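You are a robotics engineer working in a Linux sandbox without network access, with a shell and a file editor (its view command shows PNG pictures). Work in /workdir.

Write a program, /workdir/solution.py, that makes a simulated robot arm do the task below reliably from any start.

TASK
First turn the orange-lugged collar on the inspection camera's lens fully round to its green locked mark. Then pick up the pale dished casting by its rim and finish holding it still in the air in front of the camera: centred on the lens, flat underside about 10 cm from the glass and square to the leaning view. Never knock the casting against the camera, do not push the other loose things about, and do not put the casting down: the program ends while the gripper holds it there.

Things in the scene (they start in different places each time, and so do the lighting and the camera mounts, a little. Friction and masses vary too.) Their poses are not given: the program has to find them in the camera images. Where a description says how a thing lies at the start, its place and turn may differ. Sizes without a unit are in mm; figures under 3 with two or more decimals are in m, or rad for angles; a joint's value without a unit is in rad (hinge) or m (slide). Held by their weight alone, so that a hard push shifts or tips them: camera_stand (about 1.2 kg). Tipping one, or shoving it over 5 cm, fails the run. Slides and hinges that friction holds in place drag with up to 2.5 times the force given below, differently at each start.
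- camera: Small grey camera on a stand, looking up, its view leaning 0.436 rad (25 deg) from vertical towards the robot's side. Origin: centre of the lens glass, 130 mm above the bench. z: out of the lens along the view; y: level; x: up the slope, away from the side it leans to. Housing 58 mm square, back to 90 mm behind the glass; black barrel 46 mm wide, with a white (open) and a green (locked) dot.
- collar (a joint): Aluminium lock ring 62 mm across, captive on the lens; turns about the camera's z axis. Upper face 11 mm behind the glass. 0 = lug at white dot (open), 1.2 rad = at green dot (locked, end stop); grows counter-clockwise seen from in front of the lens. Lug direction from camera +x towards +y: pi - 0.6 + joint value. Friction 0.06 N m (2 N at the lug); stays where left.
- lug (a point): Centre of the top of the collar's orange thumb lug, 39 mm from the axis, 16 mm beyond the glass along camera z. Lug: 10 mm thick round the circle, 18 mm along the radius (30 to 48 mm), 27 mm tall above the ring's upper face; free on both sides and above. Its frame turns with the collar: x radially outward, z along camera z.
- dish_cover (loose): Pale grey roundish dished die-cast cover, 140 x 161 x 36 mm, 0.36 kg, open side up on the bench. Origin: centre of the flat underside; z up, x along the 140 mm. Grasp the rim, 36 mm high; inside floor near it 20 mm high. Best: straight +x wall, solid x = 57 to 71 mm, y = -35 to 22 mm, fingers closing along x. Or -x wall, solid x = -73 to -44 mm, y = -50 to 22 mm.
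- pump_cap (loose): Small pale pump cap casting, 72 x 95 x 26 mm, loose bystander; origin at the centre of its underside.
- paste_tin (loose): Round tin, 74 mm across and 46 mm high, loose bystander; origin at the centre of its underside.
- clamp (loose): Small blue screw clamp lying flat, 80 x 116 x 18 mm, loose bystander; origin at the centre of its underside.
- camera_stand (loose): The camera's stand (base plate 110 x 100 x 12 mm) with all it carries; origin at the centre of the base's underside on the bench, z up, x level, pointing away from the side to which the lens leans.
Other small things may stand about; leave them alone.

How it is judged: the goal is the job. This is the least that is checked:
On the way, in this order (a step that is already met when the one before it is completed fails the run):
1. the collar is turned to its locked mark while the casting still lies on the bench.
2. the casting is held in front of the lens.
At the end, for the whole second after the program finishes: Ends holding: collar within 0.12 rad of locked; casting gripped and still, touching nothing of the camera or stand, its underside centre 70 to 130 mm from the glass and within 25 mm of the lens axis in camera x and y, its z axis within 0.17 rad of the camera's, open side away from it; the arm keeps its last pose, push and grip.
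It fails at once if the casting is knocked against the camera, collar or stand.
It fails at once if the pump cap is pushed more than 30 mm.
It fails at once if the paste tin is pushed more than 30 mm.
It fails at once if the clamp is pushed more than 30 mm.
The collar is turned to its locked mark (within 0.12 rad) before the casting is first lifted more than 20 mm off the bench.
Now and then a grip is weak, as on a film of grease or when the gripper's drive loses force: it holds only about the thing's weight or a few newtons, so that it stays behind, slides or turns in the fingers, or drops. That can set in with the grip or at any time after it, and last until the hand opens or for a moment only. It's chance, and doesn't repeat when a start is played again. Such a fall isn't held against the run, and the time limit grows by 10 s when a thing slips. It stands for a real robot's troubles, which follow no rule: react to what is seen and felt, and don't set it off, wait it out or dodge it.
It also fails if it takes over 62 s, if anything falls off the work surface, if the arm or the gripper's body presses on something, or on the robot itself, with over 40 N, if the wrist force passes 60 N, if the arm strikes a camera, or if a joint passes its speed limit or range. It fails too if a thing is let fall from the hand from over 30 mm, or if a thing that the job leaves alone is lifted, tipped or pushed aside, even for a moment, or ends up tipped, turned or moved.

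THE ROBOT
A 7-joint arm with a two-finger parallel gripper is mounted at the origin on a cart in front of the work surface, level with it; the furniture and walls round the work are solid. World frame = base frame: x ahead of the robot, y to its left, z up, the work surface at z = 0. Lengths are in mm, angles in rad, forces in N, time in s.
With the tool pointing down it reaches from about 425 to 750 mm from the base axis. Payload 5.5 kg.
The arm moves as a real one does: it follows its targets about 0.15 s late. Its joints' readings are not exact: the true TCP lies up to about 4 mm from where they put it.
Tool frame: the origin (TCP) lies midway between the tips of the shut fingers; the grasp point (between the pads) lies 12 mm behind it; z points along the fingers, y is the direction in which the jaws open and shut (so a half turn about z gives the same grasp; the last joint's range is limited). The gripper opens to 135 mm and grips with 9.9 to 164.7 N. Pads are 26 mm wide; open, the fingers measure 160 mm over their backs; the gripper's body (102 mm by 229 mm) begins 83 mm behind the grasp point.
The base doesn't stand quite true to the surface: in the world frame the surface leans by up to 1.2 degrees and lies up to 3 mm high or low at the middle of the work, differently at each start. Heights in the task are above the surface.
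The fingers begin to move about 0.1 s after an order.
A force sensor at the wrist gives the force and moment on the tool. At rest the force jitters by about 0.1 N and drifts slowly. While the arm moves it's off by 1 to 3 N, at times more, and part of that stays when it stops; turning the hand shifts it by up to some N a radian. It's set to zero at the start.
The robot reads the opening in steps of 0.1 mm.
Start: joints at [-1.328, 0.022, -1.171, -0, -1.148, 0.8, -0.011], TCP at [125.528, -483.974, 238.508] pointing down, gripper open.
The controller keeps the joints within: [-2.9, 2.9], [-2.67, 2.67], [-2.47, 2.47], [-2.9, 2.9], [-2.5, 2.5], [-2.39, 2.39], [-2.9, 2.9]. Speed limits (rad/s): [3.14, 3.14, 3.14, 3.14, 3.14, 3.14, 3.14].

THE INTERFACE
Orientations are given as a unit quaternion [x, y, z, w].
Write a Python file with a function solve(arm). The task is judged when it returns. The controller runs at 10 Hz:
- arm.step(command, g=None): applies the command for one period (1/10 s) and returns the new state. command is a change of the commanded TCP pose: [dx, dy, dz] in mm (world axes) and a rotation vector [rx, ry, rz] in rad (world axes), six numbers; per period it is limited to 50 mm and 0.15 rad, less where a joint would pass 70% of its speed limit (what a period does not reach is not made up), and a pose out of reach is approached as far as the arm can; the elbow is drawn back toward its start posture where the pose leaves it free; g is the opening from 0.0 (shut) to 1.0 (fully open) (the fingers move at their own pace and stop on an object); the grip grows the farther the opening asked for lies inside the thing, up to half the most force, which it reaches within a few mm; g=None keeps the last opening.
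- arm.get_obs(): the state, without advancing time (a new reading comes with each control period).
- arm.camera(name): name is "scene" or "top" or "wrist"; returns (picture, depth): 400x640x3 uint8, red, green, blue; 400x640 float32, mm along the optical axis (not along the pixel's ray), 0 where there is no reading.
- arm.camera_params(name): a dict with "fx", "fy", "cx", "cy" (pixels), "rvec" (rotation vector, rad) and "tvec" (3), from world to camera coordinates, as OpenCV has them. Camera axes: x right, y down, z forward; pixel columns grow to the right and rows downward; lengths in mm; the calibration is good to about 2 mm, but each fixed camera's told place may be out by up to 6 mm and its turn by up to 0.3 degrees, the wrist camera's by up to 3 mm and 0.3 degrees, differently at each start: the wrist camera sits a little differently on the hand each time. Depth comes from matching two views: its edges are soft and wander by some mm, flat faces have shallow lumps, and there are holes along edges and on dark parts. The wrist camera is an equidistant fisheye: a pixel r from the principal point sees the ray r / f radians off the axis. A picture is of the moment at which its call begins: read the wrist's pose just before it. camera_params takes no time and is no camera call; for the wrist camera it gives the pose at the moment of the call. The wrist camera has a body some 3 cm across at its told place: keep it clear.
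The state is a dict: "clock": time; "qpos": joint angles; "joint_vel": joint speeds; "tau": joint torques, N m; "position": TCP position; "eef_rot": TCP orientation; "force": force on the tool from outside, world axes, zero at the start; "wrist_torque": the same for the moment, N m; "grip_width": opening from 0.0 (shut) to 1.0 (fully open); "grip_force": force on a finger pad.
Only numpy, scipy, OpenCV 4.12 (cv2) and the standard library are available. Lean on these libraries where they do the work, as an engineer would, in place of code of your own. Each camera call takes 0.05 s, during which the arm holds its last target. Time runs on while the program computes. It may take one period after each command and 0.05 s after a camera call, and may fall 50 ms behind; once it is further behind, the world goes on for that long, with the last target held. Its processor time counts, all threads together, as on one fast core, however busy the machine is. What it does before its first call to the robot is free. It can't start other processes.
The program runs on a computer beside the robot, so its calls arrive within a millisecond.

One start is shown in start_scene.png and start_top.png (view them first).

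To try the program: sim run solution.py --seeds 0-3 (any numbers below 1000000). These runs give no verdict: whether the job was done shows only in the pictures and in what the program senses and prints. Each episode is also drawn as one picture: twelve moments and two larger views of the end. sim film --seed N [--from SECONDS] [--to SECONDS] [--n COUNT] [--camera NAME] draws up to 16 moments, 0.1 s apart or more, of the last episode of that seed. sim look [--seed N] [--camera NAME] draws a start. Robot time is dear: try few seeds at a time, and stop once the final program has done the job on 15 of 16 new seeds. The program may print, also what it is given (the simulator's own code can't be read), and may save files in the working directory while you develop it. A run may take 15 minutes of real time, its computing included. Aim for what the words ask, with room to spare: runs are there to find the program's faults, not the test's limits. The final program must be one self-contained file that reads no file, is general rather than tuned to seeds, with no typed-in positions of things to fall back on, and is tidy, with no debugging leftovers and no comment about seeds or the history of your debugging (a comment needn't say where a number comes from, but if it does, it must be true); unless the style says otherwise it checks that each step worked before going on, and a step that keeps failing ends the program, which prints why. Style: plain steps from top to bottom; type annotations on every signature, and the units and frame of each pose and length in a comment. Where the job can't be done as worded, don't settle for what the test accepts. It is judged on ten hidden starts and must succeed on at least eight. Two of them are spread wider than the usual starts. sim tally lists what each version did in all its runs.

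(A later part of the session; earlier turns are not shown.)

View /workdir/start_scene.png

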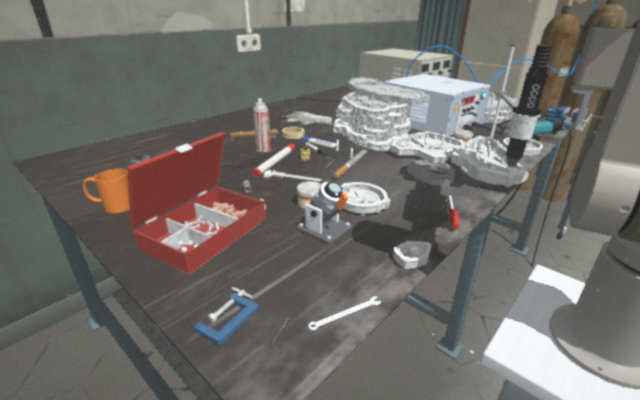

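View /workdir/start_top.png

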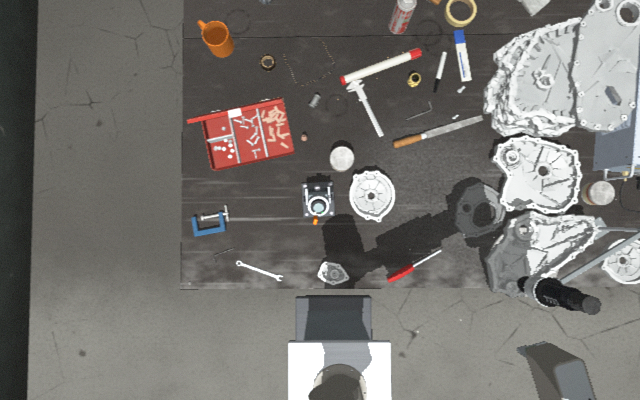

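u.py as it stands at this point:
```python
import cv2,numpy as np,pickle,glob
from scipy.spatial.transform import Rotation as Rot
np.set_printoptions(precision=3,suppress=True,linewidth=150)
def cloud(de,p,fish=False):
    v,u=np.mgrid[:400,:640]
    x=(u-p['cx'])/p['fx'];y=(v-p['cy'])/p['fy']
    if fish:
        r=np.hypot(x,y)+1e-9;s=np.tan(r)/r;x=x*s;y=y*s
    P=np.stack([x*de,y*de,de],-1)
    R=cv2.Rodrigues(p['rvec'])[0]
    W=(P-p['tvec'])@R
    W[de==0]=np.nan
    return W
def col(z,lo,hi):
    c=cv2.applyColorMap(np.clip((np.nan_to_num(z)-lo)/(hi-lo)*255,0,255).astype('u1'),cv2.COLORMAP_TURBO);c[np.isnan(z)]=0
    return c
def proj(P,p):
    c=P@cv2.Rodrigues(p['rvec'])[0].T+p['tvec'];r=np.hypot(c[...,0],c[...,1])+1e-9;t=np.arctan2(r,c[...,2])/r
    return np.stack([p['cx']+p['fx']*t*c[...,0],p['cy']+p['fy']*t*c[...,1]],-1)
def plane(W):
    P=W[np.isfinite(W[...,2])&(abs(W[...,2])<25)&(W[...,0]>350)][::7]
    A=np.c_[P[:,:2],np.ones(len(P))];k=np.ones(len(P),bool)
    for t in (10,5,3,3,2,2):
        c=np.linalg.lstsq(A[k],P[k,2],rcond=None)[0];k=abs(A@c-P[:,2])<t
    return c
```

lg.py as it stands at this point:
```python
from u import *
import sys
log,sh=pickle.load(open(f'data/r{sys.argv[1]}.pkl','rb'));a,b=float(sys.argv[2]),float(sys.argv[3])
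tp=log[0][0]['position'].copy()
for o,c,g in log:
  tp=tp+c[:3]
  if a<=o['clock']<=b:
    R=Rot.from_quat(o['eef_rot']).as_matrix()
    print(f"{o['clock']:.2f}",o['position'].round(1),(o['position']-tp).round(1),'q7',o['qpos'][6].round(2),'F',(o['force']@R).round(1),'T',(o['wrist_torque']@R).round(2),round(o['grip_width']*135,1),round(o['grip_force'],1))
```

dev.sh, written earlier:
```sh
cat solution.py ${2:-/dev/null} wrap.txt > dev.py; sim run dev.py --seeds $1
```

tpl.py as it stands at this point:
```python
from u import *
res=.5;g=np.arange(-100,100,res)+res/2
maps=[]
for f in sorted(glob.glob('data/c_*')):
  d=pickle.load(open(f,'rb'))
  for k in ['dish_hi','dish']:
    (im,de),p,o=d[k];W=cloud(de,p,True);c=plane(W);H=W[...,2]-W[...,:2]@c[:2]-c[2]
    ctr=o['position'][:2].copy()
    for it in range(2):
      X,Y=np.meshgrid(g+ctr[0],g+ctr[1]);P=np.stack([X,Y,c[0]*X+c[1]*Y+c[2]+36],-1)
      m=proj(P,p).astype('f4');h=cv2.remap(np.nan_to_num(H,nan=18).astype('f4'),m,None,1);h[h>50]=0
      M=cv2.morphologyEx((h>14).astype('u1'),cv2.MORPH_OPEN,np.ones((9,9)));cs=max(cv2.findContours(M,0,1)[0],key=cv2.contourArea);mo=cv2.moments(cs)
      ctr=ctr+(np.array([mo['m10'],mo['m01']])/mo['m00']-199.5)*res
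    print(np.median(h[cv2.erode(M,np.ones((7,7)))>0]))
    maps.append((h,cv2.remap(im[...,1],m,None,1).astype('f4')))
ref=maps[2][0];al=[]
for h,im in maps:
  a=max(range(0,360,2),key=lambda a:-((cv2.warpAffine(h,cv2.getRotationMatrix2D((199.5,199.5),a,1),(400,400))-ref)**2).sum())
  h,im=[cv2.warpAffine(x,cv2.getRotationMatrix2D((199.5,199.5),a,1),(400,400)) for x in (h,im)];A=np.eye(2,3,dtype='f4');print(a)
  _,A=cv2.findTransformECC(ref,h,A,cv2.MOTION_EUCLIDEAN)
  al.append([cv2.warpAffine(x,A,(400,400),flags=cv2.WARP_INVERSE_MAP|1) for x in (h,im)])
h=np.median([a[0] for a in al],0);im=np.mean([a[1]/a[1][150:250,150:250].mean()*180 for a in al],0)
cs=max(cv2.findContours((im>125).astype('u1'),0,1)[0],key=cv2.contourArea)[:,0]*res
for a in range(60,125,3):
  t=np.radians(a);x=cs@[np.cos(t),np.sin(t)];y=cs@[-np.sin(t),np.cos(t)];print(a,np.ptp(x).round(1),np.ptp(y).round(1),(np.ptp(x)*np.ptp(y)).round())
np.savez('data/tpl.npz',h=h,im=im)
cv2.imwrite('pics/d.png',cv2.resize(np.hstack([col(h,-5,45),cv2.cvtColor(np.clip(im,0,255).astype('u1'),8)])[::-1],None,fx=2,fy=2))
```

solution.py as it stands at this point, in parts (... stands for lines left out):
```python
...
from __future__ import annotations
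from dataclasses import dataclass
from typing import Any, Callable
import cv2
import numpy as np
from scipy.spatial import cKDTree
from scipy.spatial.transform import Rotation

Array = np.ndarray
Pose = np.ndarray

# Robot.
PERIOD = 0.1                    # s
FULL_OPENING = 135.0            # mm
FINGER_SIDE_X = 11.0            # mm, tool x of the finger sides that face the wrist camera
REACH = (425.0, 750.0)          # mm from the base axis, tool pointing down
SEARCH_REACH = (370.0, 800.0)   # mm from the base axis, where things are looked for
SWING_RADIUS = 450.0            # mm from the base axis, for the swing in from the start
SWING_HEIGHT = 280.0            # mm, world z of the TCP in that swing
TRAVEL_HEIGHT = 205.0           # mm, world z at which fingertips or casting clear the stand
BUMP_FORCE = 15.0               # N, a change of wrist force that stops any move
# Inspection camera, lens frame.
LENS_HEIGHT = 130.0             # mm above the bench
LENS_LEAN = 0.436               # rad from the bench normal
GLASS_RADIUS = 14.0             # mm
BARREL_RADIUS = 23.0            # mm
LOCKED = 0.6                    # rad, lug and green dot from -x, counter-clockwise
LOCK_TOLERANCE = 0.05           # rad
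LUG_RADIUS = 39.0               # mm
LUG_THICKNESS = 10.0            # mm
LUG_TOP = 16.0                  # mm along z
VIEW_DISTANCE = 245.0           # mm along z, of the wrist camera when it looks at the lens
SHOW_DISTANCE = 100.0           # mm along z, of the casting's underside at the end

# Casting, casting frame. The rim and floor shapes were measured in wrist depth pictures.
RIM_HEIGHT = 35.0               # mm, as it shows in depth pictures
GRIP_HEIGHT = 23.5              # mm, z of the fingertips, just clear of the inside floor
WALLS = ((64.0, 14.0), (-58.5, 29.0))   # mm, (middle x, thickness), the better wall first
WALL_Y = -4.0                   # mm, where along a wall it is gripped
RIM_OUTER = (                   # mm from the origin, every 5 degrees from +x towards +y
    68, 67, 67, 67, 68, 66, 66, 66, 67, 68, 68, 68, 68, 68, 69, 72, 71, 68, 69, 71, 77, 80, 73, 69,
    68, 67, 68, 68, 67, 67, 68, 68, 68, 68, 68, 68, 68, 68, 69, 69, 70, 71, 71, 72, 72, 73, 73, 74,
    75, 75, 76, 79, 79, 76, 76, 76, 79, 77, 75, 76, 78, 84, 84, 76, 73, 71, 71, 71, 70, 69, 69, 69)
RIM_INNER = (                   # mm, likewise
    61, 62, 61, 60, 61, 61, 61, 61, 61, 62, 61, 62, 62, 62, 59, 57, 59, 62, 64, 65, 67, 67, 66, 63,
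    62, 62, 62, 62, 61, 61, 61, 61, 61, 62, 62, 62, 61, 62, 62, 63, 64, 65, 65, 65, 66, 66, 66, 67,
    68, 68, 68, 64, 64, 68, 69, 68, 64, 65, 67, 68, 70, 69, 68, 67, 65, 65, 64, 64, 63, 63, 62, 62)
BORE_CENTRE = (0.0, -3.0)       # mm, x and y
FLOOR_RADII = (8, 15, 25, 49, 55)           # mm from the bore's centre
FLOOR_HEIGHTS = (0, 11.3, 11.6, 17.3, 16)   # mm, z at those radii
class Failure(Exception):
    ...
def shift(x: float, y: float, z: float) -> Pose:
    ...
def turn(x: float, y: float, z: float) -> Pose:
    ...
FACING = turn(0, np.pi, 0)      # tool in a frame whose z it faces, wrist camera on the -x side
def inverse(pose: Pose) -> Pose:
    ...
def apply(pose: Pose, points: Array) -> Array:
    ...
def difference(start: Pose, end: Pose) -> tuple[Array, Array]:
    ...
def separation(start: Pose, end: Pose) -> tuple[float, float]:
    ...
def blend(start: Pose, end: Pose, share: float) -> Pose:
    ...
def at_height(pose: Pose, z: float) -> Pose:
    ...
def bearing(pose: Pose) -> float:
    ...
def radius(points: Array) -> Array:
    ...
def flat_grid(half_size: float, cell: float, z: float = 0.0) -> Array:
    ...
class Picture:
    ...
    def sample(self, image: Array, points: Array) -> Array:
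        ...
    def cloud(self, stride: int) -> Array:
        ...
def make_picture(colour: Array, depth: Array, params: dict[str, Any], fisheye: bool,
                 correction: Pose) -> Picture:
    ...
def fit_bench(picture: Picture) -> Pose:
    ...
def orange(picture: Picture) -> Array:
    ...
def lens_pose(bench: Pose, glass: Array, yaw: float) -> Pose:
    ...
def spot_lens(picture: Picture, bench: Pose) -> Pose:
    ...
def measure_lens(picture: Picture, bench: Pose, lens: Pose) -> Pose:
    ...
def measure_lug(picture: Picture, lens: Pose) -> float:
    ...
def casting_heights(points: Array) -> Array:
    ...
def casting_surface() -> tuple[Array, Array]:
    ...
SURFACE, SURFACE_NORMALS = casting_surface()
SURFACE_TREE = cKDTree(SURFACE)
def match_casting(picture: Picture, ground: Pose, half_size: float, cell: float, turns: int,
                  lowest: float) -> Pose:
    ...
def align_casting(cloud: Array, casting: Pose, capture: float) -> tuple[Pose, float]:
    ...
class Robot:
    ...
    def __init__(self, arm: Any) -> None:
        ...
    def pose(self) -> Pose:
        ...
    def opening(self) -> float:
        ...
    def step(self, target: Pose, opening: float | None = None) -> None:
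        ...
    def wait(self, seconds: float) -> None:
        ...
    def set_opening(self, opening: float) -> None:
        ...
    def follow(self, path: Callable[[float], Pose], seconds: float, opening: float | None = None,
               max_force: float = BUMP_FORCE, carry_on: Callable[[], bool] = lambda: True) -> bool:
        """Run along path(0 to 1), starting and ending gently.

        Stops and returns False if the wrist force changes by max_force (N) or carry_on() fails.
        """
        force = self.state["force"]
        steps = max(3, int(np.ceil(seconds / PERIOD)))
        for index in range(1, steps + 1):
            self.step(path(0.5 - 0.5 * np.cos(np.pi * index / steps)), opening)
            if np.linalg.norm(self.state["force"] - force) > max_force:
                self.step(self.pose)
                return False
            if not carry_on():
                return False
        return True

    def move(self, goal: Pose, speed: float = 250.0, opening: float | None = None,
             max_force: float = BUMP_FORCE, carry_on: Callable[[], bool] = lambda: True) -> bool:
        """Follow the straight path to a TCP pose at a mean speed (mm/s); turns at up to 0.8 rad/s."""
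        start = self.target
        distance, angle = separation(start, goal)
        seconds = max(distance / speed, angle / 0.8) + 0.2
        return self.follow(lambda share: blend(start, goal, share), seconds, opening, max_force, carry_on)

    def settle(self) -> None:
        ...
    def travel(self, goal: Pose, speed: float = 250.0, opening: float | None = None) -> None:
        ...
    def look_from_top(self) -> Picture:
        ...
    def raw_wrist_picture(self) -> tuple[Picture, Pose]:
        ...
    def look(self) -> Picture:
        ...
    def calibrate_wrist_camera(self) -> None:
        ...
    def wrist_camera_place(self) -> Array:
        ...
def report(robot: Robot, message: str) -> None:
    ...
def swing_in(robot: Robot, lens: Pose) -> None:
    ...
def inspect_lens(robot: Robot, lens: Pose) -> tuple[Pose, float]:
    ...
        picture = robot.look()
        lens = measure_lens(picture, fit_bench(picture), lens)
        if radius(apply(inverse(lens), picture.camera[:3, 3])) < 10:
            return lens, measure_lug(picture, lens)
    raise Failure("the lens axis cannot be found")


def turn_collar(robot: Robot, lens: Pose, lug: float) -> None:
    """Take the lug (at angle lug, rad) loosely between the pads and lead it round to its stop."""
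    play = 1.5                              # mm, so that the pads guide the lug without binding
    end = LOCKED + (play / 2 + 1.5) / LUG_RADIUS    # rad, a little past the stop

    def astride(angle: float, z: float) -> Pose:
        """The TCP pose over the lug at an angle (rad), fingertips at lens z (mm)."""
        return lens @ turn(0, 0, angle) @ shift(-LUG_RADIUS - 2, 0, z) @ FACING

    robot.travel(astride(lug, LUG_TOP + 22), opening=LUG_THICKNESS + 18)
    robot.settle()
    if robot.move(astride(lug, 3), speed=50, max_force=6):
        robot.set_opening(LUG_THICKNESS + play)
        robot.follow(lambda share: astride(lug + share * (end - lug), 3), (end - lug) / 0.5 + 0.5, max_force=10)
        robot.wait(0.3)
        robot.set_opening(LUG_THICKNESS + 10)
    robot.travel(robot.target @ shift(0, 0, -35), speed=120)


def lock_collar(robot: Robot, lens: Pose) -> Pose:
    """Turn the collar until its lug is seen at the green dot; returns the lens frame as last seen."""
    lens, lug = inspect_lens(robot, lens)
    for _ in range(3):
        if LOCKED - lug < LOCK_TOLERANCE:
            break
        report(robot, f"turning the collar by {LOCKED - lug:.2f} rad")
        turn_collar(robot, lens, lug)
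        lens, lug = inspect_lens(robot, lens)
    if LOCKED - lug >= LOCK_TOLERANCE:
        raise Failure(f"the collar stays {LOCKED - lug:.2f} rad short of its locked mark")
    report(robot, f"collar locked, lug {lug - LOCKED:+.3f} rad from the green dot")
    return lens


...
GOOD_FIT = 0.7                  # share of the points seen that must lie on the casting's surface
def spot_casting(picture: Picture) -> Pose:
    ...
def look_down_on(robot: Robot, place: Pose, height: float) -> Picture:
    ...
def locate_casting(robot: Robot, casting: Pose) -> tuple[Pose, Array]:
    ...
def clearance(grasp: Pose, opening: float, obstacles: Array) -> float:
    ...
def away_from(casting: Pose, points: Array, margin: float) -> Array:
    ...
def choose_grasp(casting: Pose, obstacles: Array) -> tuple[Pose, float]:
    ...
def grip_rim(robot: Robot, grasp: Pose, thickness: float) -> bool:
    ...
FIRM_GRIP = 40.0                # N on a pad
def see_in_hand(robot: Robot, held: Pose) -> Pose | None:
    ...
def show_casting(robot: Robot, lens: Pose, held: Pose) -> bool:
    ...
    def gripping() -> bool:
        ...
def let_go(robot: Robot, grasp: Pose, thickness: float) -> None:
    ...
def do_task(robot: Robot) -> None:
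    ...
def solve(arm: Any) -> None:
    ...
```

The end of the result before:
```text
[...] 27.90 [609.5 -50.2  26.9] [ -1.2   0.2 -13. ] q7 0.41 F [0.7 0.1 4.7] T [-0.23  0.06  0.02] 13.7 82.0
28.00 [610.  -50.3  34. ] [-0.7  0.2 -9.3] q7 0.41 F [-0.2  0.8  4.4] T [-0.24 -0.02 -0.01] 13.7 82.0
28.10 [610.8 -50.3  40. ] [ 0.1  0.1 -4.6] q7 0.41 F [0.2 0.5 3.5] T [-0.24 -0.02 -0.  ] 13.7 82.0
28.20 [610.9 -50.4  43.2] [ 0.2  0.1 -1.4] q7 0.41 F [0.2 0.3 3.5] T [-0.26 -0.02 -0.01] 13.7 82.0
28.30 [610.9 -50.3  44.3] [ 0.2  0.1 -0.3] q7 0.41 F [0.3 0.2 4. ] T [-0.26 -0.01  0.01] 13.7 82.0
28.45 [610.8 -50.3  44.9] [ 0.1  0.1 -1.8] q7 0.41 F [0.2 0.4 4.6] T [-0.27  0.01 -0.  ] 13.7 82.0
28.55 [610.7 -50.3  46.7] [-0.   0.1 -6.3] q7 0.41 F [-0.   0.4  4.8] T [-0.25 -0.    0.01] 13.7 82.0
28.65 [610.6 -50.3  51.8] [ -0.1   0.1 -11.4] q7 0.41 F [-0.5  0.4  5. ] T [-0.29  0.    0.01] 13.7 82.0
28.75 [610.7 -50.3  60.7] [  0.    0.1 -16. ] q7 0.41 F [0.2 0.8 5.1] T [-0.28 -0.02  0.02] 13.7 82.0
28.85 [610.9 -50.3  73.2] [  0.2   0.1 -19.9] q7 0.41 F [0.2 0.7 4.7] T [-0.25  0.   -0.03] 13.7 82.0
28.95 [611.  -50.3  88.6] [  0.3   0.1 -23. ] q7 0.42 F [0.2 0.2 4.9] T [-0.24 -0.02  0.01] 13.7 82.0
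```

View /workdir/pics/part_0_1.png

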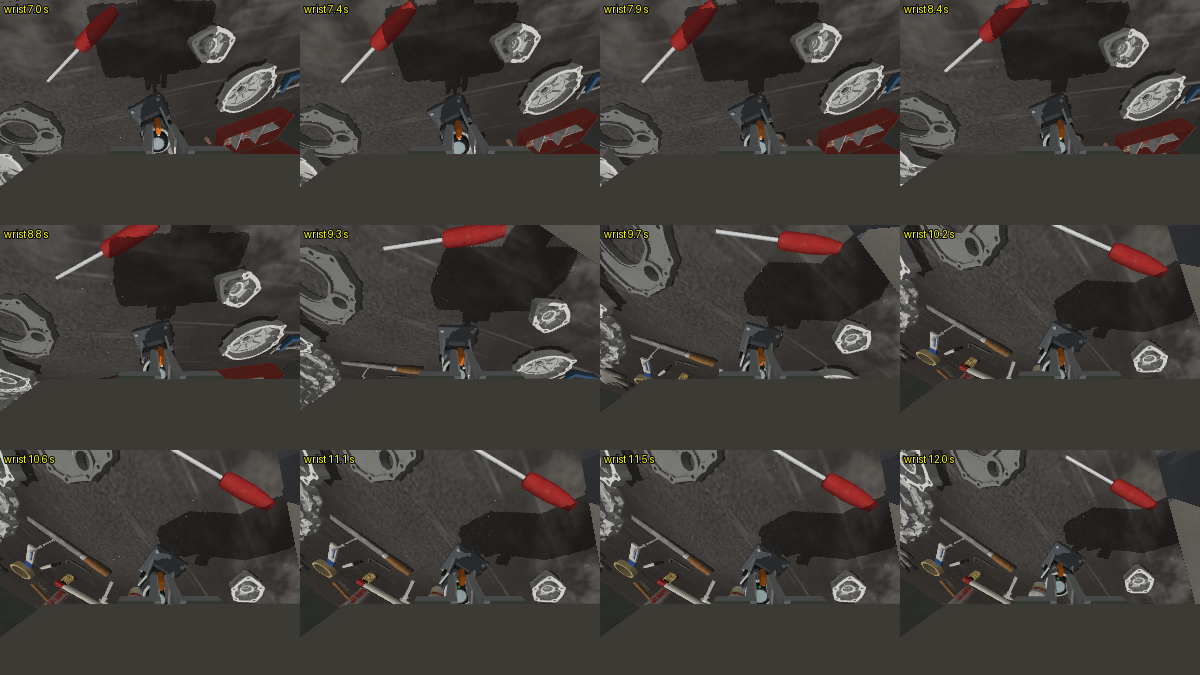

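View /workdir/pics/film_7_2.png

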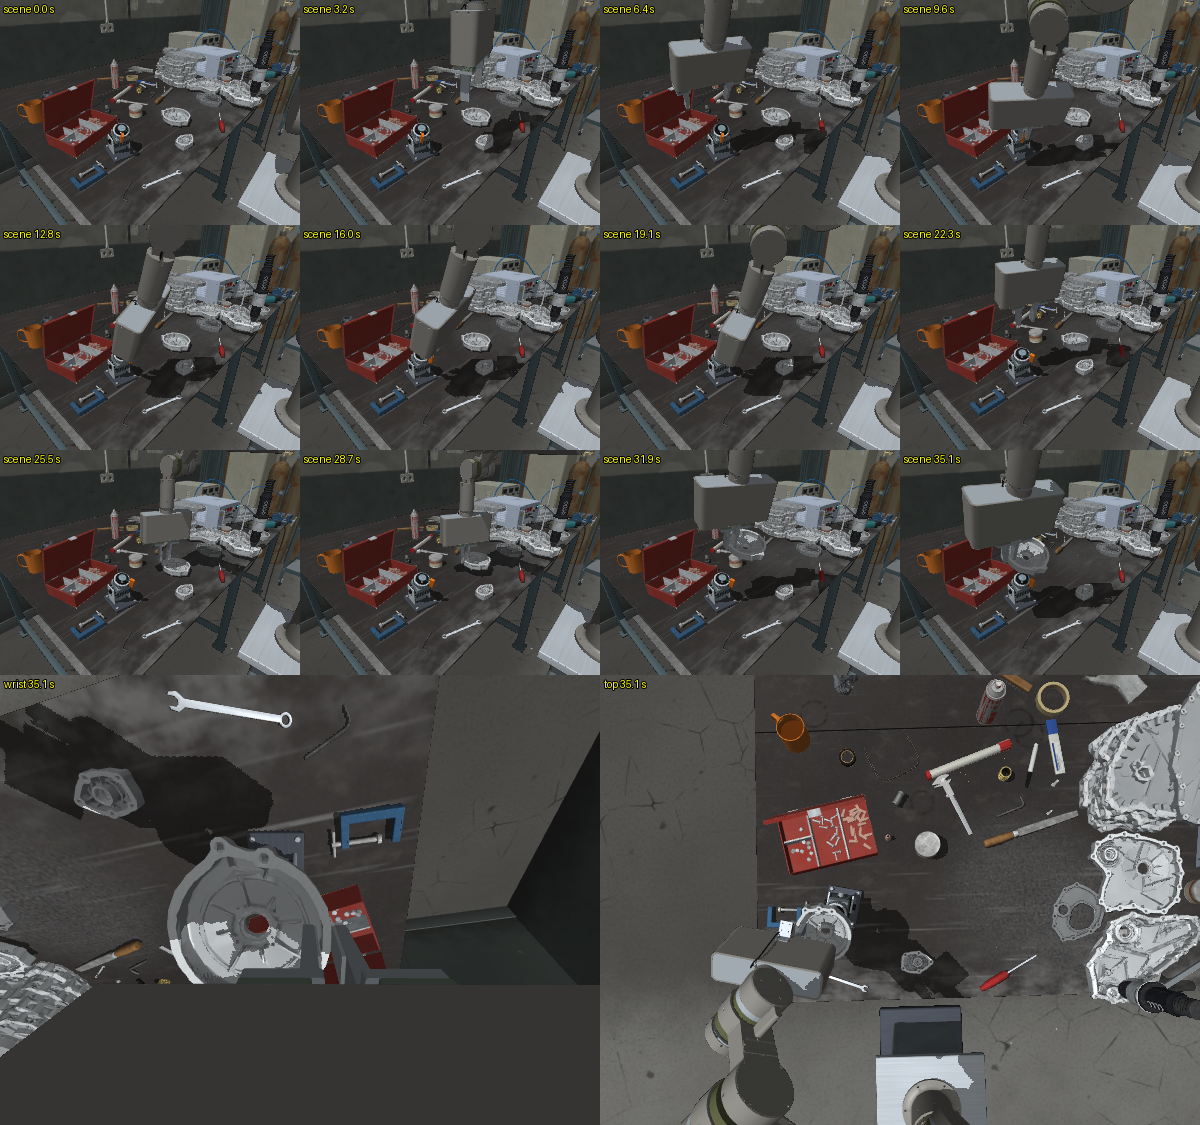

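```bash
cd /workdir; python -c "
from u import *
import solution as S
ims=[]
for k in (82317,94778):
  log,sh=pickle.load(open(f'data/r{k}.pkl','rb'))
  top=S.make_picture(*sh[0][1],sh[0][2],False,np.eye(4));L=S.spot_lens(top,S.fit_bench(top))
  P=S.make_picture(*sh[3][1],sh[3][2],True,np.eye(4));L=S.measure_lens(P,S.fit_bench(P),L)
  q=S.apply(S.inverse(L),P.cloud(1));r=S.radius(q);a=np.arctan2(-q[:,1],-q[:,0])
  for r0 in (24,27,30,33,36,40,45,50):
    m=(abs(r-r0)<1.5)&(a>-.1)&(a<1.5);m2=(abs(r-r0)<1.5)&(a<-.9)&(a>-1.5);print(r0,q[m,2].max().round(1),q[m2,2].max().round(1))
"
python - <<'E'
s=open('solution.py').read()
s=s.replace('''               max_force: float = BUMP_FORCE, carry_on: Callable[[], bool] = lambda: True) -> bool:
        """Run along path(0 to 1), starting and ending gently.

''','''               max_force: float = BUMP_FORCE, carry_on: Callable[[], bool] = lambda: True,
               feedback: float = 0.0) -> bool:
        """Run along path(0 to 1), starting and ending gently.

        Joint friction puts the TCP some mm off a slow path; feedback is the share of that error
        that is added to the command in each period.
''')
s=s.replace('''        for index in range(1, steps + 1):
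            self.step(path(0.5 - 0.5 * np.cos(np.pi * index / steps)), opening)
''','''        trim = np.zeros(3)                  # mm, world frame

        def planned(index: float) -> Pose:
            return path(0.5 - 0.5 * np.cos(np.pi * max(index, 0) / steps))

        for index in range(1, steps + 1):
            self.step(shift(*trim) @ planned(index), opening)
            trim += feedback * (planned(index - ARM_LAG / PERIOD)[:3, 3] - self.state["position"])
''')
s=s.replace("FULL_OPENING =","ARM_LAG = 0.14                  # s by which the arm follows its targets\nFULL_OPENING =",1)
a=s.index("def turn_collar");b=s.index("def lock_collar")
s=s[:a]+'''def turn_collar(robot: Robot, lens: Pose, lug: float) -> None:
    """Push the lug from its angle (rad) round to its stop with one pad.

    Gripping the lug would let the arm's small errors lift and drag the light stand, so the other
    pad stays clear. The pushing pad sinks as it goes: its friction then presses the stand down.
    """
    play = 5.0                              # mm between the lug and the idle pad
    start = lug - play / 2 / LUG_RADIUS     # rad, with the lug midway between the pads
    end = LOCKED + 1.5 / LUG_RADIUS         # rad, 1.5 mm past the stop

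    def pushing(angle: float) -> Pose:
        """The TCP pose that puts the pushing pad flat against a lug at this angle (rad)."""
        z = -5 + 10 * (end - angle)         # mm, lens frame
        return lens @ turn(0, 0, angle) @ shift(-LUG_RADIUS - 3, -play / 2, z) @ FACING

    above = pushing(start) @ shift(0, 0, -35)
    robot.travel(above, opening=LUG_THICKNESS + 18)
    robot.settle()
    if robot.move(pushing(start), speed=60, max_force=6):
        robot.set_opening(LUG_THICKNESS + play)
        robot.follow(lambda share: pushing(start + share * (end - start)), (end - start) / 0.45 + 0.7,
                     max_force=10, feedback=0.35)
        robot.wait(PERIOD)
        robot.set_opening(LUG_THICKNESS + 14)
    robot.travel(robot.target @ shift(0, 0, -45), speed=120)


'''+s[b:]
open('solution.py','w').write(s)
E
```

```text
24 -4.5 -6.2
27 -10.4 -10.7
30 -11.4 -11.0
33 -15.0 -17.9
36 -30.0 -34.3
40 -48.9 -61.6
45 -74.7 -85.1
50 -100.6 -104.5
24 -4.8 -4.4
27 -10.5 -10.7
30 -11.1 -11.0
33 -16.0 -16.7
36 -28.5 -31.9
40 -42.7 -52.5
45 -80.0 -67.9
50 -101.8 -94.4
```

```bash
cd /workdir; sh dev.sh 1-2;  python lg.py 82317 7.2 12
```

```text
seed 1: ran (33.05 s, 0.05 s of it while the program computed)
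  peaks (forces smoothed over 0.04 s; joint_speed as a share of its limit): {'wrist_N': 7.45, 'joint_speed': 0.45}
  printed:
          mount [-0.72 -2.72  0.  ]
          lens [ 563.1 -128.2  133.5] [-0.398 -0.116  0.91 ]
          lens [ 562.7 -128.3  133.5] [-0.395 -0.125  0.91 ]
      5.0 s  turning the collar by 1.06 rad
          lens [ 574.6 -137.4  133.2] [-0.34  -0.237  0.91 ]
          lens [ 574.3 -137.6  132.9] [-0.337 -0.24   0.91 ]
     14.4 s  turning the collar by 0.60 rad
          lens [ 588.6 -145.   133. ] [-0.259 -0.326  0.909]
          lens [ 588.5 -145.2  132.5] [-0.255 -0.327  0.91 ]
     22.8 s  turning the collar by 0.59 rad
          lens [ 602.5 -149.1  132.3] [-0.161 -0.386  0.908]
          lens [ 602.2 -148.8  131.9] [-0.154 -0.389  0.908]
     31.1 s  stopped: the collar stays 0.57 rad short of its locked mark
          file 82317
seed 2: ran (28.12 s, 0.07 s of it while the program computed)
  peaks (forces smoothed over 0.04 s; joint_speed as a share of its limit): {'wrist_N': 5.09, 'joint_speed': 0.4}
  printed:
          mount [-1.48 -0.21  0.  ]
          lens [569.9 258.4 132.4] [-0.414  0.099  0.905]
          lens [570.4 258.2 132.2] [-0.415  0.101  0.904]
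      6.3 s  turning the collar by 0.97 rad
          lens [569.7 256.  132.2] [-0.419  0.083  0.904]
     14.4 s  collar locked, lug -0.045 rad from the green dot
          room 81.3 [609. -50.  20.] 611
          room 98.7 [ 552. -158.   17.] 574
     20.4 s  closed to 13.7 mm with 82 N
     21.3 s  in hand: fit 0.90, tilt 0.012 rad, bite 11.3 mm, [  7.4 -65.6  23.8]
     23.0 s  in hand: fit 0.91, tilt 0.011 rad, bite 11.4 mm, [  7.2 -65.3  23.8]
     26.2 s  in hand: fit 0.90, tilt 0.011 rad, bite 11.5 mm, [  7.4 -65.2  23.7]
     26.2 s  holding the casting at [-0.9 -1.5 99.4] mm in the lens frame, 0.003 rad from square
          file 94778
seed 1 drawn, picture: /workdir/pics/film_9_1.png
seed 2 drawn, picture: /workdir/pics/film_9_2.png
2 run
7.20 [ 521.8 -119.7  128.4] [-0.1  1.1  4.4] q7 -0.35 F [ 0.4  2.2 -0.1] T [0.37 0.66 0.03] 28.0 0.0
7.30 [ 522.2 -120.1  125.9] [0.3 0.7 1.8] q7 -0.35 F [ 0.4  1.7 -0.1] T [0.39 0.65 0.04] 28.0 0.0
7.40 [ 522.1 -120.6  125. ] [0.3 0.3 0.9] q7 -0.35 F [ 0.1  2.  -0.6] T [0.38 0.67 0.02] 18.1 0.0
7.50 [ 522.  -121.1  124.8] [ 0.2 -0.3  0.7] q7 -0.35 F [ 1.   0.6 -1.3] T [0.8  0.81 0.02] 15.4 0.8
7.60 [ 522.  -121.3  124.7] [ 0.2 -0.4  0.6] q7 -0.35 F [ 1.4  0.9 -1.9] T [0.71 0.91 0.03] 15.1 0.7
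7.70 [ 522.1 -121.4  124.7] [ 0.3 -0.4  0.6] q7 -0.35 F [ 0.8  1.4 -1.1] T [0.55 0.8  0.03] 15.0 0.3
7.80 [ 522.3 -121.5  124.6] [ 0.6 -0.4  0.9] q7 -0.35 F [ 0.1  2.2 -1. ] T [0.37 0.67 0.03] 15.0 0.0
7.90 [ 522.3 -121.5  124.3] [ 0.8 -0.1  1.1] q7 -0.35 F [ 0.1  2.2 -0.7] T [0.36 0.65 0.05] 15.0 0.0
8.00 [ 522.1 -121.5  123.8] [0.8 0.5 1. ] q7 -0.37 F [-0.2  2.3 -0.8] T [0.37 0.67 0.01] 15.0 0.0
8.10 [ 522.2 -121.5  123.5] [0.9 1.5 1. ] q7 -0.39 F [ 0.1  2.4 -0.9] T [0.34 0.68 0.04] 15.0 0.0
8.20 [ 522.3 -122.1  123.4] [1.2 2.3 1.4] q7 -0.41 F [ 0.1  3.2 -0.2] T [0.31 0.69 0.04] 15.0 0.0
8.30 [ 522.3 -124.2  123. ] [1.2 1.8 1.5] q7 -0.44 F [ 0.3  2.6 -0.9] T [0.33 0.7  0.02] 15.0 0.0
8.40 [ 522.2 -126.4  122.3] [1.1 1.  1.5] q7 -0.47 F [-1.4  5.4 -3.4] T [-0.4   0.42  0.06] 15.0 1.3
8.50 [ 522.2 -128.6  121.7] [1.  0.1 1.5] q7 -0.51 F [-1.3  5.2 -3.2] T [-0.43  0.46  0.07] 15.0 1.3
8.60 [ 522.2 -130.5  121. ] [ 0.8 -0.7  1.3] q7 -0.56 F [-0.8  5.8 -3.1] T [-0.44  0.46  0.06] 15.0 1.3
8.70 [ 522.4 -132.1  120.2] [ 0.6 -1.2  1. ] q7 -0.6 F [-1.1  5.1 -3.1] T [-0.44  0.47  0.07] 15.0 1.3
8.80 [ 522.6 -133.6  119.3] [ 0.2 -1.5  0.6] q7 -0.65 F [-1.4  5.4 -3.2] T [-0.48  0.48  0.06] 15.0 1.3
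8.90 [ 522.2 -134.7  117.9] [-0.8 -1.1 -0.4] q7 -0.7 F [-1.5  4.9 -2.7] T [-0.45  0.36  0.07] 15.0 1.2
9.00 [ 522.  -135.6  116.4] [-2.2 -0.3 -2. ] q7 -0.75 F [-1.6  5.1 -2.8] T [-0.48  0.43  0.06] 15.0 1.2
9.10 [ 521.9 -136.   114.4] [-3.8  1.5 -4.4] q7 -0.81 F [-2.   4.8 -2.5] T [-0.49  0.41  0.04] 15.0 1.2
9.20 [ 522.4 -137.5  113.5] [-5.3  2.8 -6.2] q7 -0.86 F [-1.6  6.  -4.2] T [-0.67  0.66  0.04] 15.0 1.4
9.30 [ 523.7 -140.1  113.8] [-6.2  3.2 -7. ] q7 -0.92 F [ 0.1  4.9 -0.2] T [-0.35  1.07  0.12] 15.1 3.3
9.40 [ 525.3 -143.2  114.1] [-6.7  2.8 -7.6] q7 -0.98 F [1.5 3.3 5.3] T [-0.11  1.27  0.21] 15.1 7.6
9.50 [ 527.4 -145.8  114.6] [-6.8  2.5 -7.7] q7 -1.04 F [0.7 3.1 6. ] T [-0.22  1.22  0.23] 15.1 8.9
9.60 [ 529.4 -148.2  115.2] [-6.6  2.1 -7.5] q7 -1.09 F [0.3 3.9 5.7] T [-0.33  1.24  0.24] 15.2 9.0
9.70 [ 531.2 -150.3  115.7] [-6.4  1.7 -7.1] q7 -1.15 F [0.2 3.4 5.3] T [-0.35  1.26  0.25] 15.2 9.1
9.80 [ 533.  -152.3  116. ] [-6.1  1.3 -6.8] q7 -1.2 F [0.9 3.1 4. ] T [-0.37  1.29  0.24] 15.2 9.1
9.90 [ 534.6 -154.1  116.2] [-5.7  0.8 -6.4] q7 -1.25 F [1.1 3.3 4.1] T [-0.29  1.32  0.27] 15.2 9.2
10.00 [ 536.2 -155.7  116.2] [-5.4  0.3 -6.1] q7 -1.3 F [0.7 2.7 3.3] T [-0.22  1.33  0.28] 15.2 9.2
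10.10 [ 537.6 -157.2  116.2] [-5.  -0.3 -5.8] q7 -1.35 F [0.3 2.1 2.4] T [-0.19  1.3   0.27] 15.2 9.1
10.20 [ 538.9 -158.3  116.1] [-4.7 -0.8 -5.7] q7 -1.39 F [0.4 2.  1.5] T [-0.14  1.3   0.29] 15.2 9.1
10.30 [ 540.  -159.2  115.9] [-4.5 -1.  -5.6] q7 -1.43 F [0.4 1.8 2.1] T [-0.17  1.25  0.28] 15.2 8.9
10.40 [ 540.9 -159.8  115.6] [-4.5 -1.1 -5.7] q7 -1.46 F [0.4 2.4 2.1] T [-0.26  1.25  0.29] 15.2 8.7
10.50 [ 541.7 -160.1  115.6] [-4.4 -1.  -5.7] q7 -1.49 F [0.5 2.8 2.6] T [-0.37  1.36  0.28] 15.2 8.7
10.60 [ 543.4 -159.4  117.3] [-3.4  0.1 -3.9] q7 -1.52 F [-0.1  3.2  4.1] T [-0.57  1.24  0.23] 15.2 8.4
10.70 [ 545.  -159.2  118.8] [-2.   1.2 -1.8] q7 -1.54 F [-0.7  4.4  5.8] T [-0.77  1.06  0.19] 15.2 7.7
10.80 [ 545.8 -160.   119.3] [-1.   1.3 -0.1] q7 -1.56 F [-0.9  4.7  6.3] T [-0.9   1.1   0.18] 15.2 8.3
10.90 [ 545.9 -161.   119. ] [-0.3  1.   1. ] q7 -1.57 F [-1.2  4.6  6.8] T [-0.93  1.08  0.17] 15.2 8.0
11.00 [ 545.9 -161.8  118.9] [-0.3  0.1  0.9] q7 -1.57 F [-0.7  4.6  6.8] T [-0.92  1.1   0.17] 15.2 8.4
11.10 [ 545.9 -162.1  118.9] [-0.3 -0.2  0.9] q7 -1.58 F [-1.1  4.8  6.8] T [-0.94  1.09  0.16] 15.2 8.3
11.20 [ 546.2 -162.1  119.1] [-0.  -0.2  1.1] q7 -1.58 F [-2.5  3.4 -0. ] T [-0.41  0.63  0.04] 22.3 0.0
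11.30 [ 546.2 -162.1  119.1] [ 0.  -0.1  1.1] q7 -1.58 F [-2.4  3.2 -0.2] T [-0.42  0.61  0.03] 23.8 0.0
11.40 [ 546.2 -162.1  119.1] [ 0.  -0.2  1.1] q7 -1.58 F [-2.5  2.9 -0.5] T [-0.4   0.62  0.05] 24.0 0.0
11.50 [ 546.2 -162.1  119.1] [ 1.2  0.2 -1.7] q7 -1.58 F [-3.4  3.2 -0.2] T [-0.44  0.48  0.05] 24.0 0.0
11.60 [ 546.3 -163.6  119.9] [ 4.5 -0.2 -8.4] q7 -1.58 F [-2.5  3.4  0.3] T [-0.39  0.6   0.03] 24.0 0.0
11.70 [ 544.8 -165.7  123.9] [  7.4  -0.9 -14.6] q7 -1.58 F [-1.8  3.2  1.2] T [-0.37  0.66  0.04] 24.0 0.0
11.80 [ 539.8 -166.2  133.1] [  6.9  -0.  -15.6] q7 -1.58 F [-2.2  3.8 -0. ] T [-0.46  0.65  0.05] 24.0 0.0
11.90 [ 535.6 -166.8  144.3] [  5.9   0.4 -12. ] q7 -1.58 F [-3.   3.5 -1.3] T [-0.44  0.6   0.04] 24.0 0.0
12.00 [ 531.9 -167.7  153.2] [ 3.5 -0.1 -5.8] q7 -1.58 F [-2.2  2.8 -0.8] T [-0.42  0.62  0.04] 24.0 0.0
```

```bash
cd /workdir; python -c "
from u import *
import solution as S
ims=[];I=np.eye(4);acc=[]
for f,m in zip(sorted(glob.glob('data/c_*')),[(10.6,-2.85),(12.45,-.65),(9.25,-.05)]):
  d=pickle.load(open(f,'rb'))
  top=S.make_picture(*d['top'][0],d['top'][1],False,I);L0=S.spot_lens(top,S.fit_bench(top));r=[]
  for k in ['cam','cam2']:
    P=S.make_picture(*d[k][0],d[k][1],True,I);L=S.measure_lens(P,S.fit_bench(P),L0);r.append((L[:3,3],Rot.from_quat(d[k][2]['eef_rot']).as_matrix()))
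  A=(r[1][1]-r[0][1])[:,:2];e=np.linalg.lstsq(A,r[1][0]-r[0][0])[0];print(e,m,m[0]-e[0])
  for k in ['dish_hi','dish']:
    P=S.make_picture(*d[k][0],d[k][1],True,I);q=S.apply(S.inverse(L),P.cloud(1));acc.append(q[(S.radius(q)<60)&(q[:,2]>-60)&(q[:,2]<25)])
    px=proj(L[:3,3],d[k][1]).astype(int);print(px)
    c=cv2.copyMakeBorder(d[k][0][0],100,100,100,100,0)
    if -20<px[0]<660: ims.append(cv2.resize(c[px[1]+30:px[1]+170,max(0,px[0]+30):max(0,px[0]+30)+140,::-1],(600,600),interpolation=2))
cv2.imwrite('pics/d.png',np.hstack(ims))
v=np.zeros((600,1600,3),'u1')
for P in np.vstack(acc):
  if abs(P[0])<30: cv2.circle(v,(int(P[1]*6+400),int(150-P[2]*6)),0,(255,255,255))
  if abs(P[1])>30: cv2.circle(v,(int(P[0]*6+1200),int(150-P[2]*6)),0,(255,255,255))
for z in range(-60,20,10): cv2.line(v,(0,150-6*z),(1600,150-6*z),(0,0,120));cv2.putText(v,str(z),(0,150-6*z),0,.5,(0,255,0))
cv2.imwrite('pics/e.png',v)
"
```

View /workdir/pics/d.png

View /workdir/pics/e.png

```text
[-1.913 -2.317] (10.6, -2.85) 12.513317587665458
[ 39 215]
[-22 252]
[-0.229 -0.465] (12.45, -0.65) 12.679082290412214
[-32 221]
[-83 249]
[-2.526  0.55 ] (9.25, -0.05) 11.776378775504995
[667 200]
[724 228]
```

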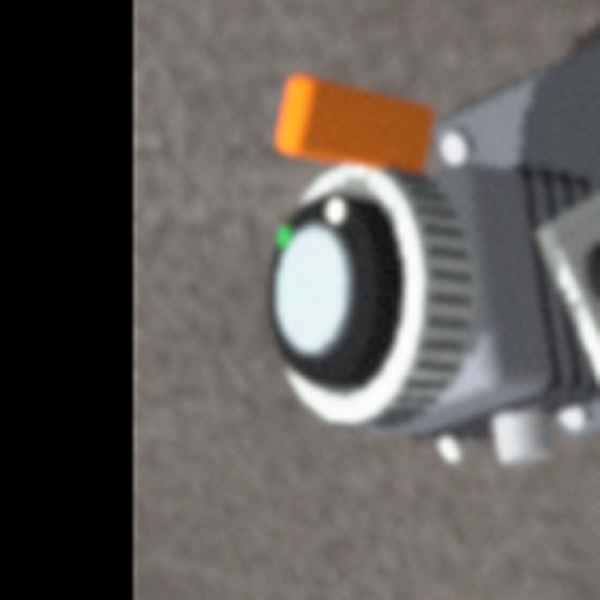

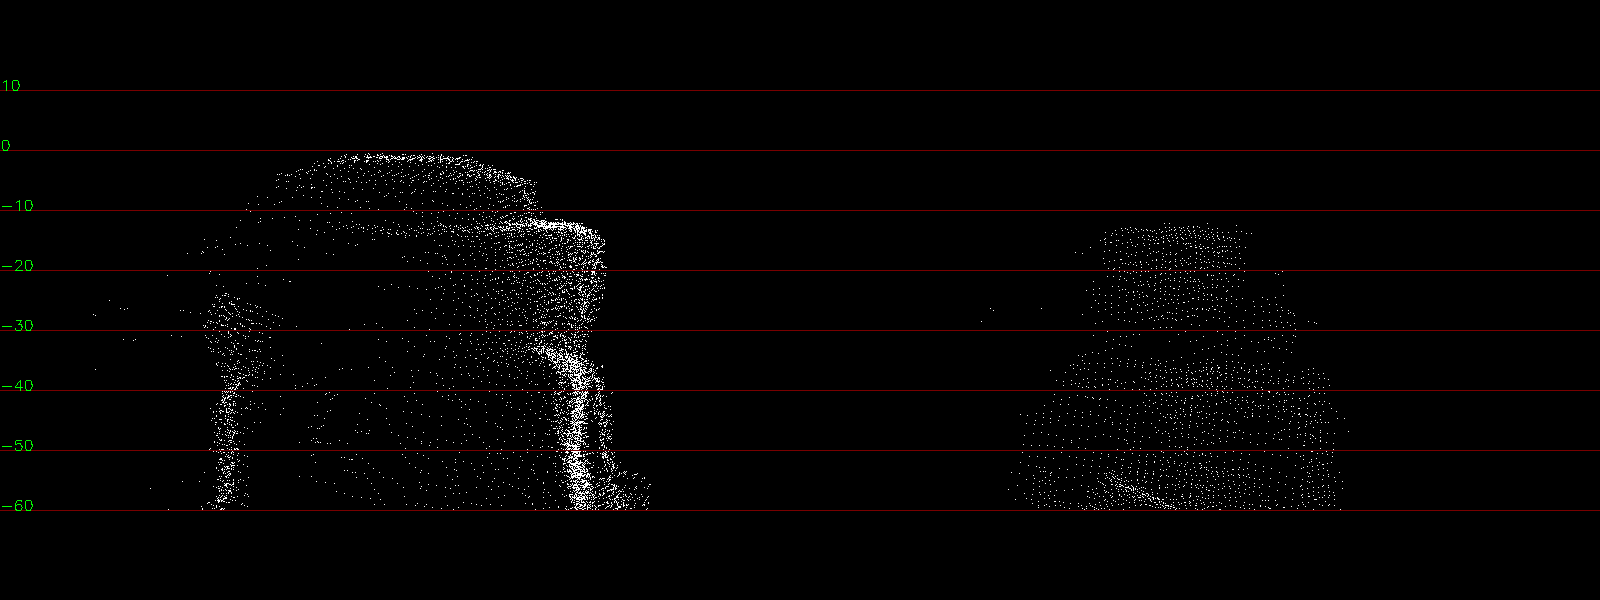

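```bash
cd /workdir; python - <<'E'
s=open('solution.py').read()
s=s.replace('''carry_on: Callable[[], bool] = lambda: True,
               feedback: float = 0.0) -> bool:''','''carry_on: Callable[[], bool] = lambda: True) -> bool:''')
s=s.replace('''        Joint friction puts the TCP some mm off a slow path; feedback is the share of that error
        that is added to the command in each period.
''','')
a=s.index("        trim = np.zeros(3)");b=s.index("            if np.linalg.norm(self.state[\"force\"] - force)")
s=s[:a]+'''        for index in range(1, steps + 1):
            self.step(path(0.5 - 0.5 * np.cos(np.pi * index / steps)), opening)
'''+s[b:]
s=s.replace("ARM_LAG = 0.14                  # s by which the arm follows its targets\n","")
s=s.replace("FINGER_SIDE_X = 11.0","FINGER_SIDE_X = 12.5")
s=s.replace("LUG_THICKNESS = 10.0            # mm\n","")
s=s.replace("LUG_RADIUS = 39.0 ","RING_DIAMETER = 62.0            # mm\nRING_GRIP_Z = -23.0             # mm, fingertips: 12 mm down the ring, 10 mm short of the housing\nLUG_RADIUS = 39.0 ")
a=s.index("def turn_collar");b=s.index("def lock_collar")
s=s[:a]+'''def turn_collar(robot: Robot, lens: Pose, lug: float) -> None:
    """Grip the ring across its diameter and twist it from the lug's angle (rad) round to the stop.

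    A push on the lug can slide the light stand instead of turning a stiff collar. With the tool
    on the lens axis only the last joint moves, and the stand feels no sideways force.
    """
    end = LOCKED + 0.04                     # rad, a little past the stop

    def on_ring(angle: float) -> Pose:
        """The TCP pose with the pads a quarter turn to either side of a lug at this angle (rad)."""
        return lens @ turn(0, 0, angle) @ shift(0, 0, RING_GRIP_Z) @ FACING

    back = shift(0, 0, RING_GRIP_Z - LUG_TOP - 20)      # tool frame, until the fingertips clear the lug
    robot.travel(on_ring(lug) @ back, opening=RING_DIAMETER + 24)
    if robot.move(on_ring(lug), speed=70, max_force=7):
        robot.settle()
        robot.set_opening(RING_DIAMETER - 2)
        robot.follow(lambda share: on_ring(lug + share * (end - lug)), (end - lug) / 0.6 + 0.5, max_force=20)
        robot.wait(0.3)
        robot.set_opening(RING_DIAMETER + 24)
    robot.travel(robot.target @ back, speed=140)


'''+s[b:]
open('solution.py','w').write(s)
E
sh dev.sh 1-2;  python lg.py 82317 6.9 11.8
```

```text
seed 1: ran (28.26 s, 0.21 s of it while the program computed)
  peaks (forces smoothed over 0.04 s; joint_speed as a share of its limit): {'wrist_N': 18.04, 'joint_speed': 0.5}
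  printed:
          mount [-2.26 -2.84  0.  ]
          lens [ 561.7 -127.8  132.9] [-0.397 -0.12   0.91 ]
          lens [ 561.1 -128.8  132.7] [-0.393 -0.128  0.91 ]
      5.1 s  turning the collar by 1.08 rad
          lens [ 562.6 -129.2  132.7] [-0.392 -0.133  0.91 ]
     13.3 s  collar locked, lug +0.006 rad from the green dot
          room 51.7 [505. 144.  26.] 525
          room 75.0 [621. 183.  24.] 648
     20.6 s  closed to 13.6 mm with 82 N
     21.5 s  in hand: fit 0.88, tilt 0.012 rad, bite 11.8 mm, [-4.1 65.8 23.8]
     23.2 s  in hand: fit 0.91, tilt 0.011 rad, bite 11.8 mm, [-3.9 66.  23.8]
     26.3 s  in hand: fit 0.90, tilt 0.011 rad, bite 11.8 mm, [-4.  66.  23.8]
     26.3 s  holding the casting at [-1.000e-01  0.000e+00  1.005e+02] mm in the lens frame, 0.001 rad from square
          file 82317
seed 2: ran (34.22 s, 0.12 s of it while the program computed)
  peaks (forces smoothed over 0.04 s; joint_speed as a share of its limit): {'wrist_N': 21.71, 'joint_speed': 0.34}
  printed:
          mount [-3.11 -0.13  0.  ]
          lens [568.4 258.4 131.8] [-0.414  0.098  0.905]
          lens [569.  258.6 131.6] [-0.414  0.102  0.905]
      6.3 s  turning the collar by 0.96 rad
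          lens [571.9 261.9 131.7] [-0.411  0.109  0.905]
     13.8 s  turning the collar by 0.10 rad
          lens [572.4 263.  131.5] [-0.414  0.102  0.905]
     20.4 s  collar locked, lug +0.015 rad from the green dot
          room 82.3 [608. -50.  20.] 610
          room 98.6 [ 549. -157.   17.] 572
     26.5 s  closed to 13.7 mm with 82 N
     27.4 s  in hand: fit 0.92, tilt 0.011 rad, bite 11.5 mm, [  7.1 -65.6  23.8]
     29.1 s  in hand: fit 0.93, tilt 0.010 rad, bite 11.4 mm, [  7.1 -65.8  23.8]
     32.3 s  in hand: fit 0.92, tilt 0.010 rad, bite 11.5 mm, [  7.3 -65.9  23.7]
     32.3 s  holding the casting at [  0.7   0.5 100.2] mm in the lens frame, 0.003 rad from square
          file 94778
seed 1 drawn, picture: /workdir/pics/film_11_1.png
seed 2 drawn, picture: /workdir/pics/film_11_2.png
2 run
6.97 [ 568.2 -125.6  119.1] [-1.5  0.4  6.3] q7 -0.37 F [-0.1  2.7 -0.4] T [0.35 0.67 0.03] 86.0 0.0
7.07 [ 569.4 -125.8  115. ] [-0.8 -0.   3.3] q7 -0.37 F [-0.2  1.8  0. ] T [0.35 0.68 0.03] 86.0 0.0
7.17 [ 570.1 -125.8  113.1] [-0.1  0.   1.3] q7 -0.37 F [ 0.4  2.3 -0.1] T [0.33 0.65 0.03] 86.0 0.0
7.27 [ 570.3 -125.9  112.5] [ 0.1 -0.1  0.8] q7 -0.37 F [ 0.2  2.  -0.5] T [0.35 0.68 0.03] 86.0 0.0
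7.37 [ 570.4 -126.1  112.4] [ 0.2 -0.2  0.7] q7 -0.37 F [ 0.2  2.1 -0.8] T [0.34 0.67 0.04] 86.0 0.0
7.47 [ 570.4 -126.2  112.4] [ 0.3 -0.4  0.6] q7 -0.37 F [ 0.2  2.1 -0.8] T [0.34 0.68 0.02] 86.0 0.0
7.57 [ 570.5 -126.3  112.3] [ 0.3 -0.5  0.6] q7 -0.37 F [ 0.5  2.1 -0.8] T [0.37 0.67 0.02] 86.0 0.0
7.67 [ 570.6 -126.4  112.2] [ 0.4 -0.5  0.5] q7 -0.37 F [ 0.2  2.1 -0.7] T [0.34 0.67 0.03] 73.5 0.0
7.77 [ 570.5 -126.5  112.1] [ 0.3 -0.7  0.3] q7 -0.37 F [-0.8  4.4  0.4] T [-0.31  0.47  0.09] 62.1 26.5
7.87 [ 570.5 -126.5  112.1] [ 0.4 -0.6  0.3] q7 -0.37 F [-0.7  3.4 -0.4] T [-0.06  0.53  0.12] 61.3 56.6
7.97 [ 570.5 -126.5  112.1] [ 0.4 -0.7  0.3] q7 -0.37 F [ 0.5  4.  -0.8] T [-0.21  0.85  0.14] 61.3 57.3
8.07 [ 570.6 -126.5  112.1] [ 0.4 -0.7  0.3] q7 -0.37 F [ 2.3  4.1 -0.8] T [-0.21  1.26  0.04] 61.3 57.3
8.17 [ 570.7 -126.6  112. ] [ 0.5 -0.8  0.3] q7 -0.37 F [ 1.7  4.9 -6. ] T [-0.48  1.16  0.09] 61.3 57.3
8.27 [ 571.  -126.8  112. ] [ 0.8 -1.   0.3] q7 -0.39 F [ 1.7  3.9 -4.5] T [-0.36  1.03  0.18] 61.3 57.3
8.37 [ 571.  -126.9  112. ] [ 0.9 -1.1  0.3] q7 -0.41 F [ 1.5  4.3 -6. ] T [-0.52  1.03  0.17] 61.3 57.3
8.47 [ 571.2 -127.   112. ] [ 1.  -1.1  0.3] q7 -0.44 F [ 1.3  5.  -6.2] T [-0.72  1.    0.18] 61.3 57.3
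8.57 [ 571.3 -127.1  112. ] [ 1.1 -1.2  0.3] q7 -0.47 F [ 1.2  5.5 -6.8] T [-0.93  0.99  0.19] 61.3 57.4
8.67 [ 571.4 -127.1  112. ] [ 1.2 -1.3  0.3] q7 -0.52 F [-0.4  5.4 -6.5] T [-0.9   0.58  0.18] 61.3 57.3
8.77 [ 571.4 -127.1  112. ] [ 1.2 -1.3  0.3] q7 -0.57 F [-1.   6.  -4.2] T [-1.03  0.62  0.21] 61.3 57.4
8.87 [ 571.4 -127.1  112. ] [ 1.2 -1.3  0.3] q7 -0.63 F [-0.8  6.  -3.8] T [-1.16  0.58  0.19] 61.3 57.4
8.97 [ 571.4 -127.1  112. ] [ 1.2 -1.3  0.2] q7 -0.69 F [-2.2  7.3 -9.1] T [-1.56  0.23  0.21] 61.3 57.4
9.07 [ 571.4 -127.1  111.9] [ 1.2 -1.3  0.2] q7 -0.76 F [ -3.6   7.9 -10.3] T [-1.73  0.06  0.21] 61.3 57.5
9.17 [ 571.3 -127.1  111.9] [ 1.2 -1.3  0.2] q7 -0.83 F [ -4.4   8.2 -11.4] T [-1.88 -0.12  0.19] 61.3 57.5
9.27 [ 571.3 -127.1  111.9] [ 1.2 -1.3  0.2] q7 -0.9 F [ -5.3   9.  -11.8] T [-2.   -0.36  0.21] 61.3 57.5
9.37 [ 571.3 -127.1  111.9] [ 1.1 -1.3  0.2] q7 -0.98 F [ -6.3   8.4 -13.1] T [-2.07 -0.57  0.21] 61.3 57.5
9.47 [ 571.3 -127.1  111.9] [ 1.2 -1.3  0.2] q7 -1.05 F [ -7.5   8.7 -13.3] T [-2.11 -0.78  0.2 ] 61.3 57.6
9.57 [ 571.3 -127.1  111.9] [ 1.2 -1.3  0.2] q7 -1.12 F [ -8.8   8.6 -14.4] T [-2.13 -0.98  0.21] 61.3 57.6
9.67 [ 571.3 -127.1  111.9] [ 1.1 -1.3  0.1] q7 -1.19 F [ -9.5   7.9 -14.5] T [-2.12 -1.16  0.22] 61.3 57.6
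9.77 [ 571.3 -127.1  111.9] [ 1.1 -1.3  0.1] q7 -1.25 F [-10.    8.  -15.6] T [-2.06 -1.32  0.23] 61.3 57.6
9.87 [ 571.3 -127.1  111.9] [ 1.1 -1.3  0.1] q7 -1.31 F [-10.5   7.4 -15.2] T [-2.03 -1.47  0.21] 61.3 57.6
9.97 [ 571.3 -127.1  111.9] [ 1.1 -1.3  0.1] q7 -1.36 F [-10.6   7.3 -14.9] T [-1.95 -1.57  0.22] 61.3 57.6
10.07 [ 571.3 -127.1  111.9] [ 1.1 -1.3  0.1] q7 -1.4 F [-11.7   6.5 -15.4] T [-1.89 -1.65  0.22] 61.3 57.6
10.17 [ 571.3 -127.1  111.9] [ 1.1 -1.3  0.1] q7 -1.43 F [-12.1   6.2 -16. ] T [-1.84 -1.72  0.2 ] 61.3 57.6
10.27 [ 571.3 -127.2  111.9] [ 1.1 -1.3  0.1] q7 -1.46 F [-10.9   4.6 -14.9] T [-1.5  -1.45  0.54] 61.3 57.5
10.37 [ 571.5 -127.4  111.9] [ 1.3 -1.5  0.2] q7 -1.48 F [-8.8  2.9 -9.5] T [-1.47 -0.95  0.67] 61.3 57.6
10.47 [ 571.5 -127.3  111.9] [ 1.3 -1.5  0.2] q7 -1.49 F [-10.1   3.  -10.8] T [-1.64 -1.24  0.78] 61.3 57.6
10.57 [ 571.5 -127.3  111.9] [ 1.3 -1.5  0.2] q7 -1.49 F [-10.5   3.2 -11.2] T [-1.69 -1.31  0.81] 61.3 57.6
10.67 [ 571.5 -127.3  111.9] [ 1.4 -1.5  0.2] q7 -1.49 F [-10.6   3.1 -11.4] T [-1.72 -1.36  0.81] 61.3 57.6
10.77 [ 571.5 -127.3  111.9] [ 1.3 -1.5  0.2] q7 -1.49 F [-10.5   3.  -11.3] T [-1.72 -1.33  0.8 ] 61.3 57.6
10.87 [ 570.9 -127.1  111.1] [ 0.8 -1.3 -0.7] q7 -1.49 F [-3.2  3.7 -0.2] T [-0.49  0.58  0.04] 73.8 0.0
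10.97 [ 570.8 -127.1  110.9] [ 0.6 -1.3 -0.9] q7 -1.49 F [-2.8  3.2 -0.2] T [-0.42  0.63  0.05] 84.4 0.0
11.07 [ 570.8 -127.1  110.9] [ 0.6 -1.2 -0.9] q7 -1.49 F [-3.   3.2 -0.2] T [-0.43  0.61  0.04] 85.8 0.0
11.17 [ 570.8 -127.1  110.9] [ 0.6 -1.2 -0.9] q7 -1.49 F [-2.9  3.  -0.2] T [-0.43  0.62  0.04] 86.0 0.0
11.27 [ 570.1 -126.6  110.7] [ 1.1 -0.4 -3.7] q7 -1.49 F [-1.8  4.2  0.8] T [-0.52  0.69  0.03] 86.0 0.0
11.37 [ 569.5 -126.2  112.5] [ 3.7  1.1 -9.4] q7 -1.49 F [-3.9  2.4  0.1] T [-0.36  0.49  0.03] 86.0 0.0
11.47 [ 564.7 -125.4  115.7] [  3.5   3.3 -16.9] q7 -1.49 F [-2.3  3.8  1.4] T [-0.53  0.65  0.05] 86.0 0.0
11.57 [ 560.4 -127.3  125.7] [  4.4   3.1 -18.9] q7 -1.49 F [-2.3  3.5  0.5] T [-0.44  0.59  0.05] 86.0 0.0
11.67 [ 556.4 -130.3  138.6] [  5.1   1.7 -16.8] q7 -1.49 F [-1.2  3.3 -0.5] T [-0.41  0.63  0.03] 86.0 0.0
11.77 [ 552.6 -131.8  150.7] [  4.5   1.3 -12. ] q7 -1.5 F [-2.8  3.4 -0.8] T [-0.43  0.61  0.04] 86.0 0.0
```

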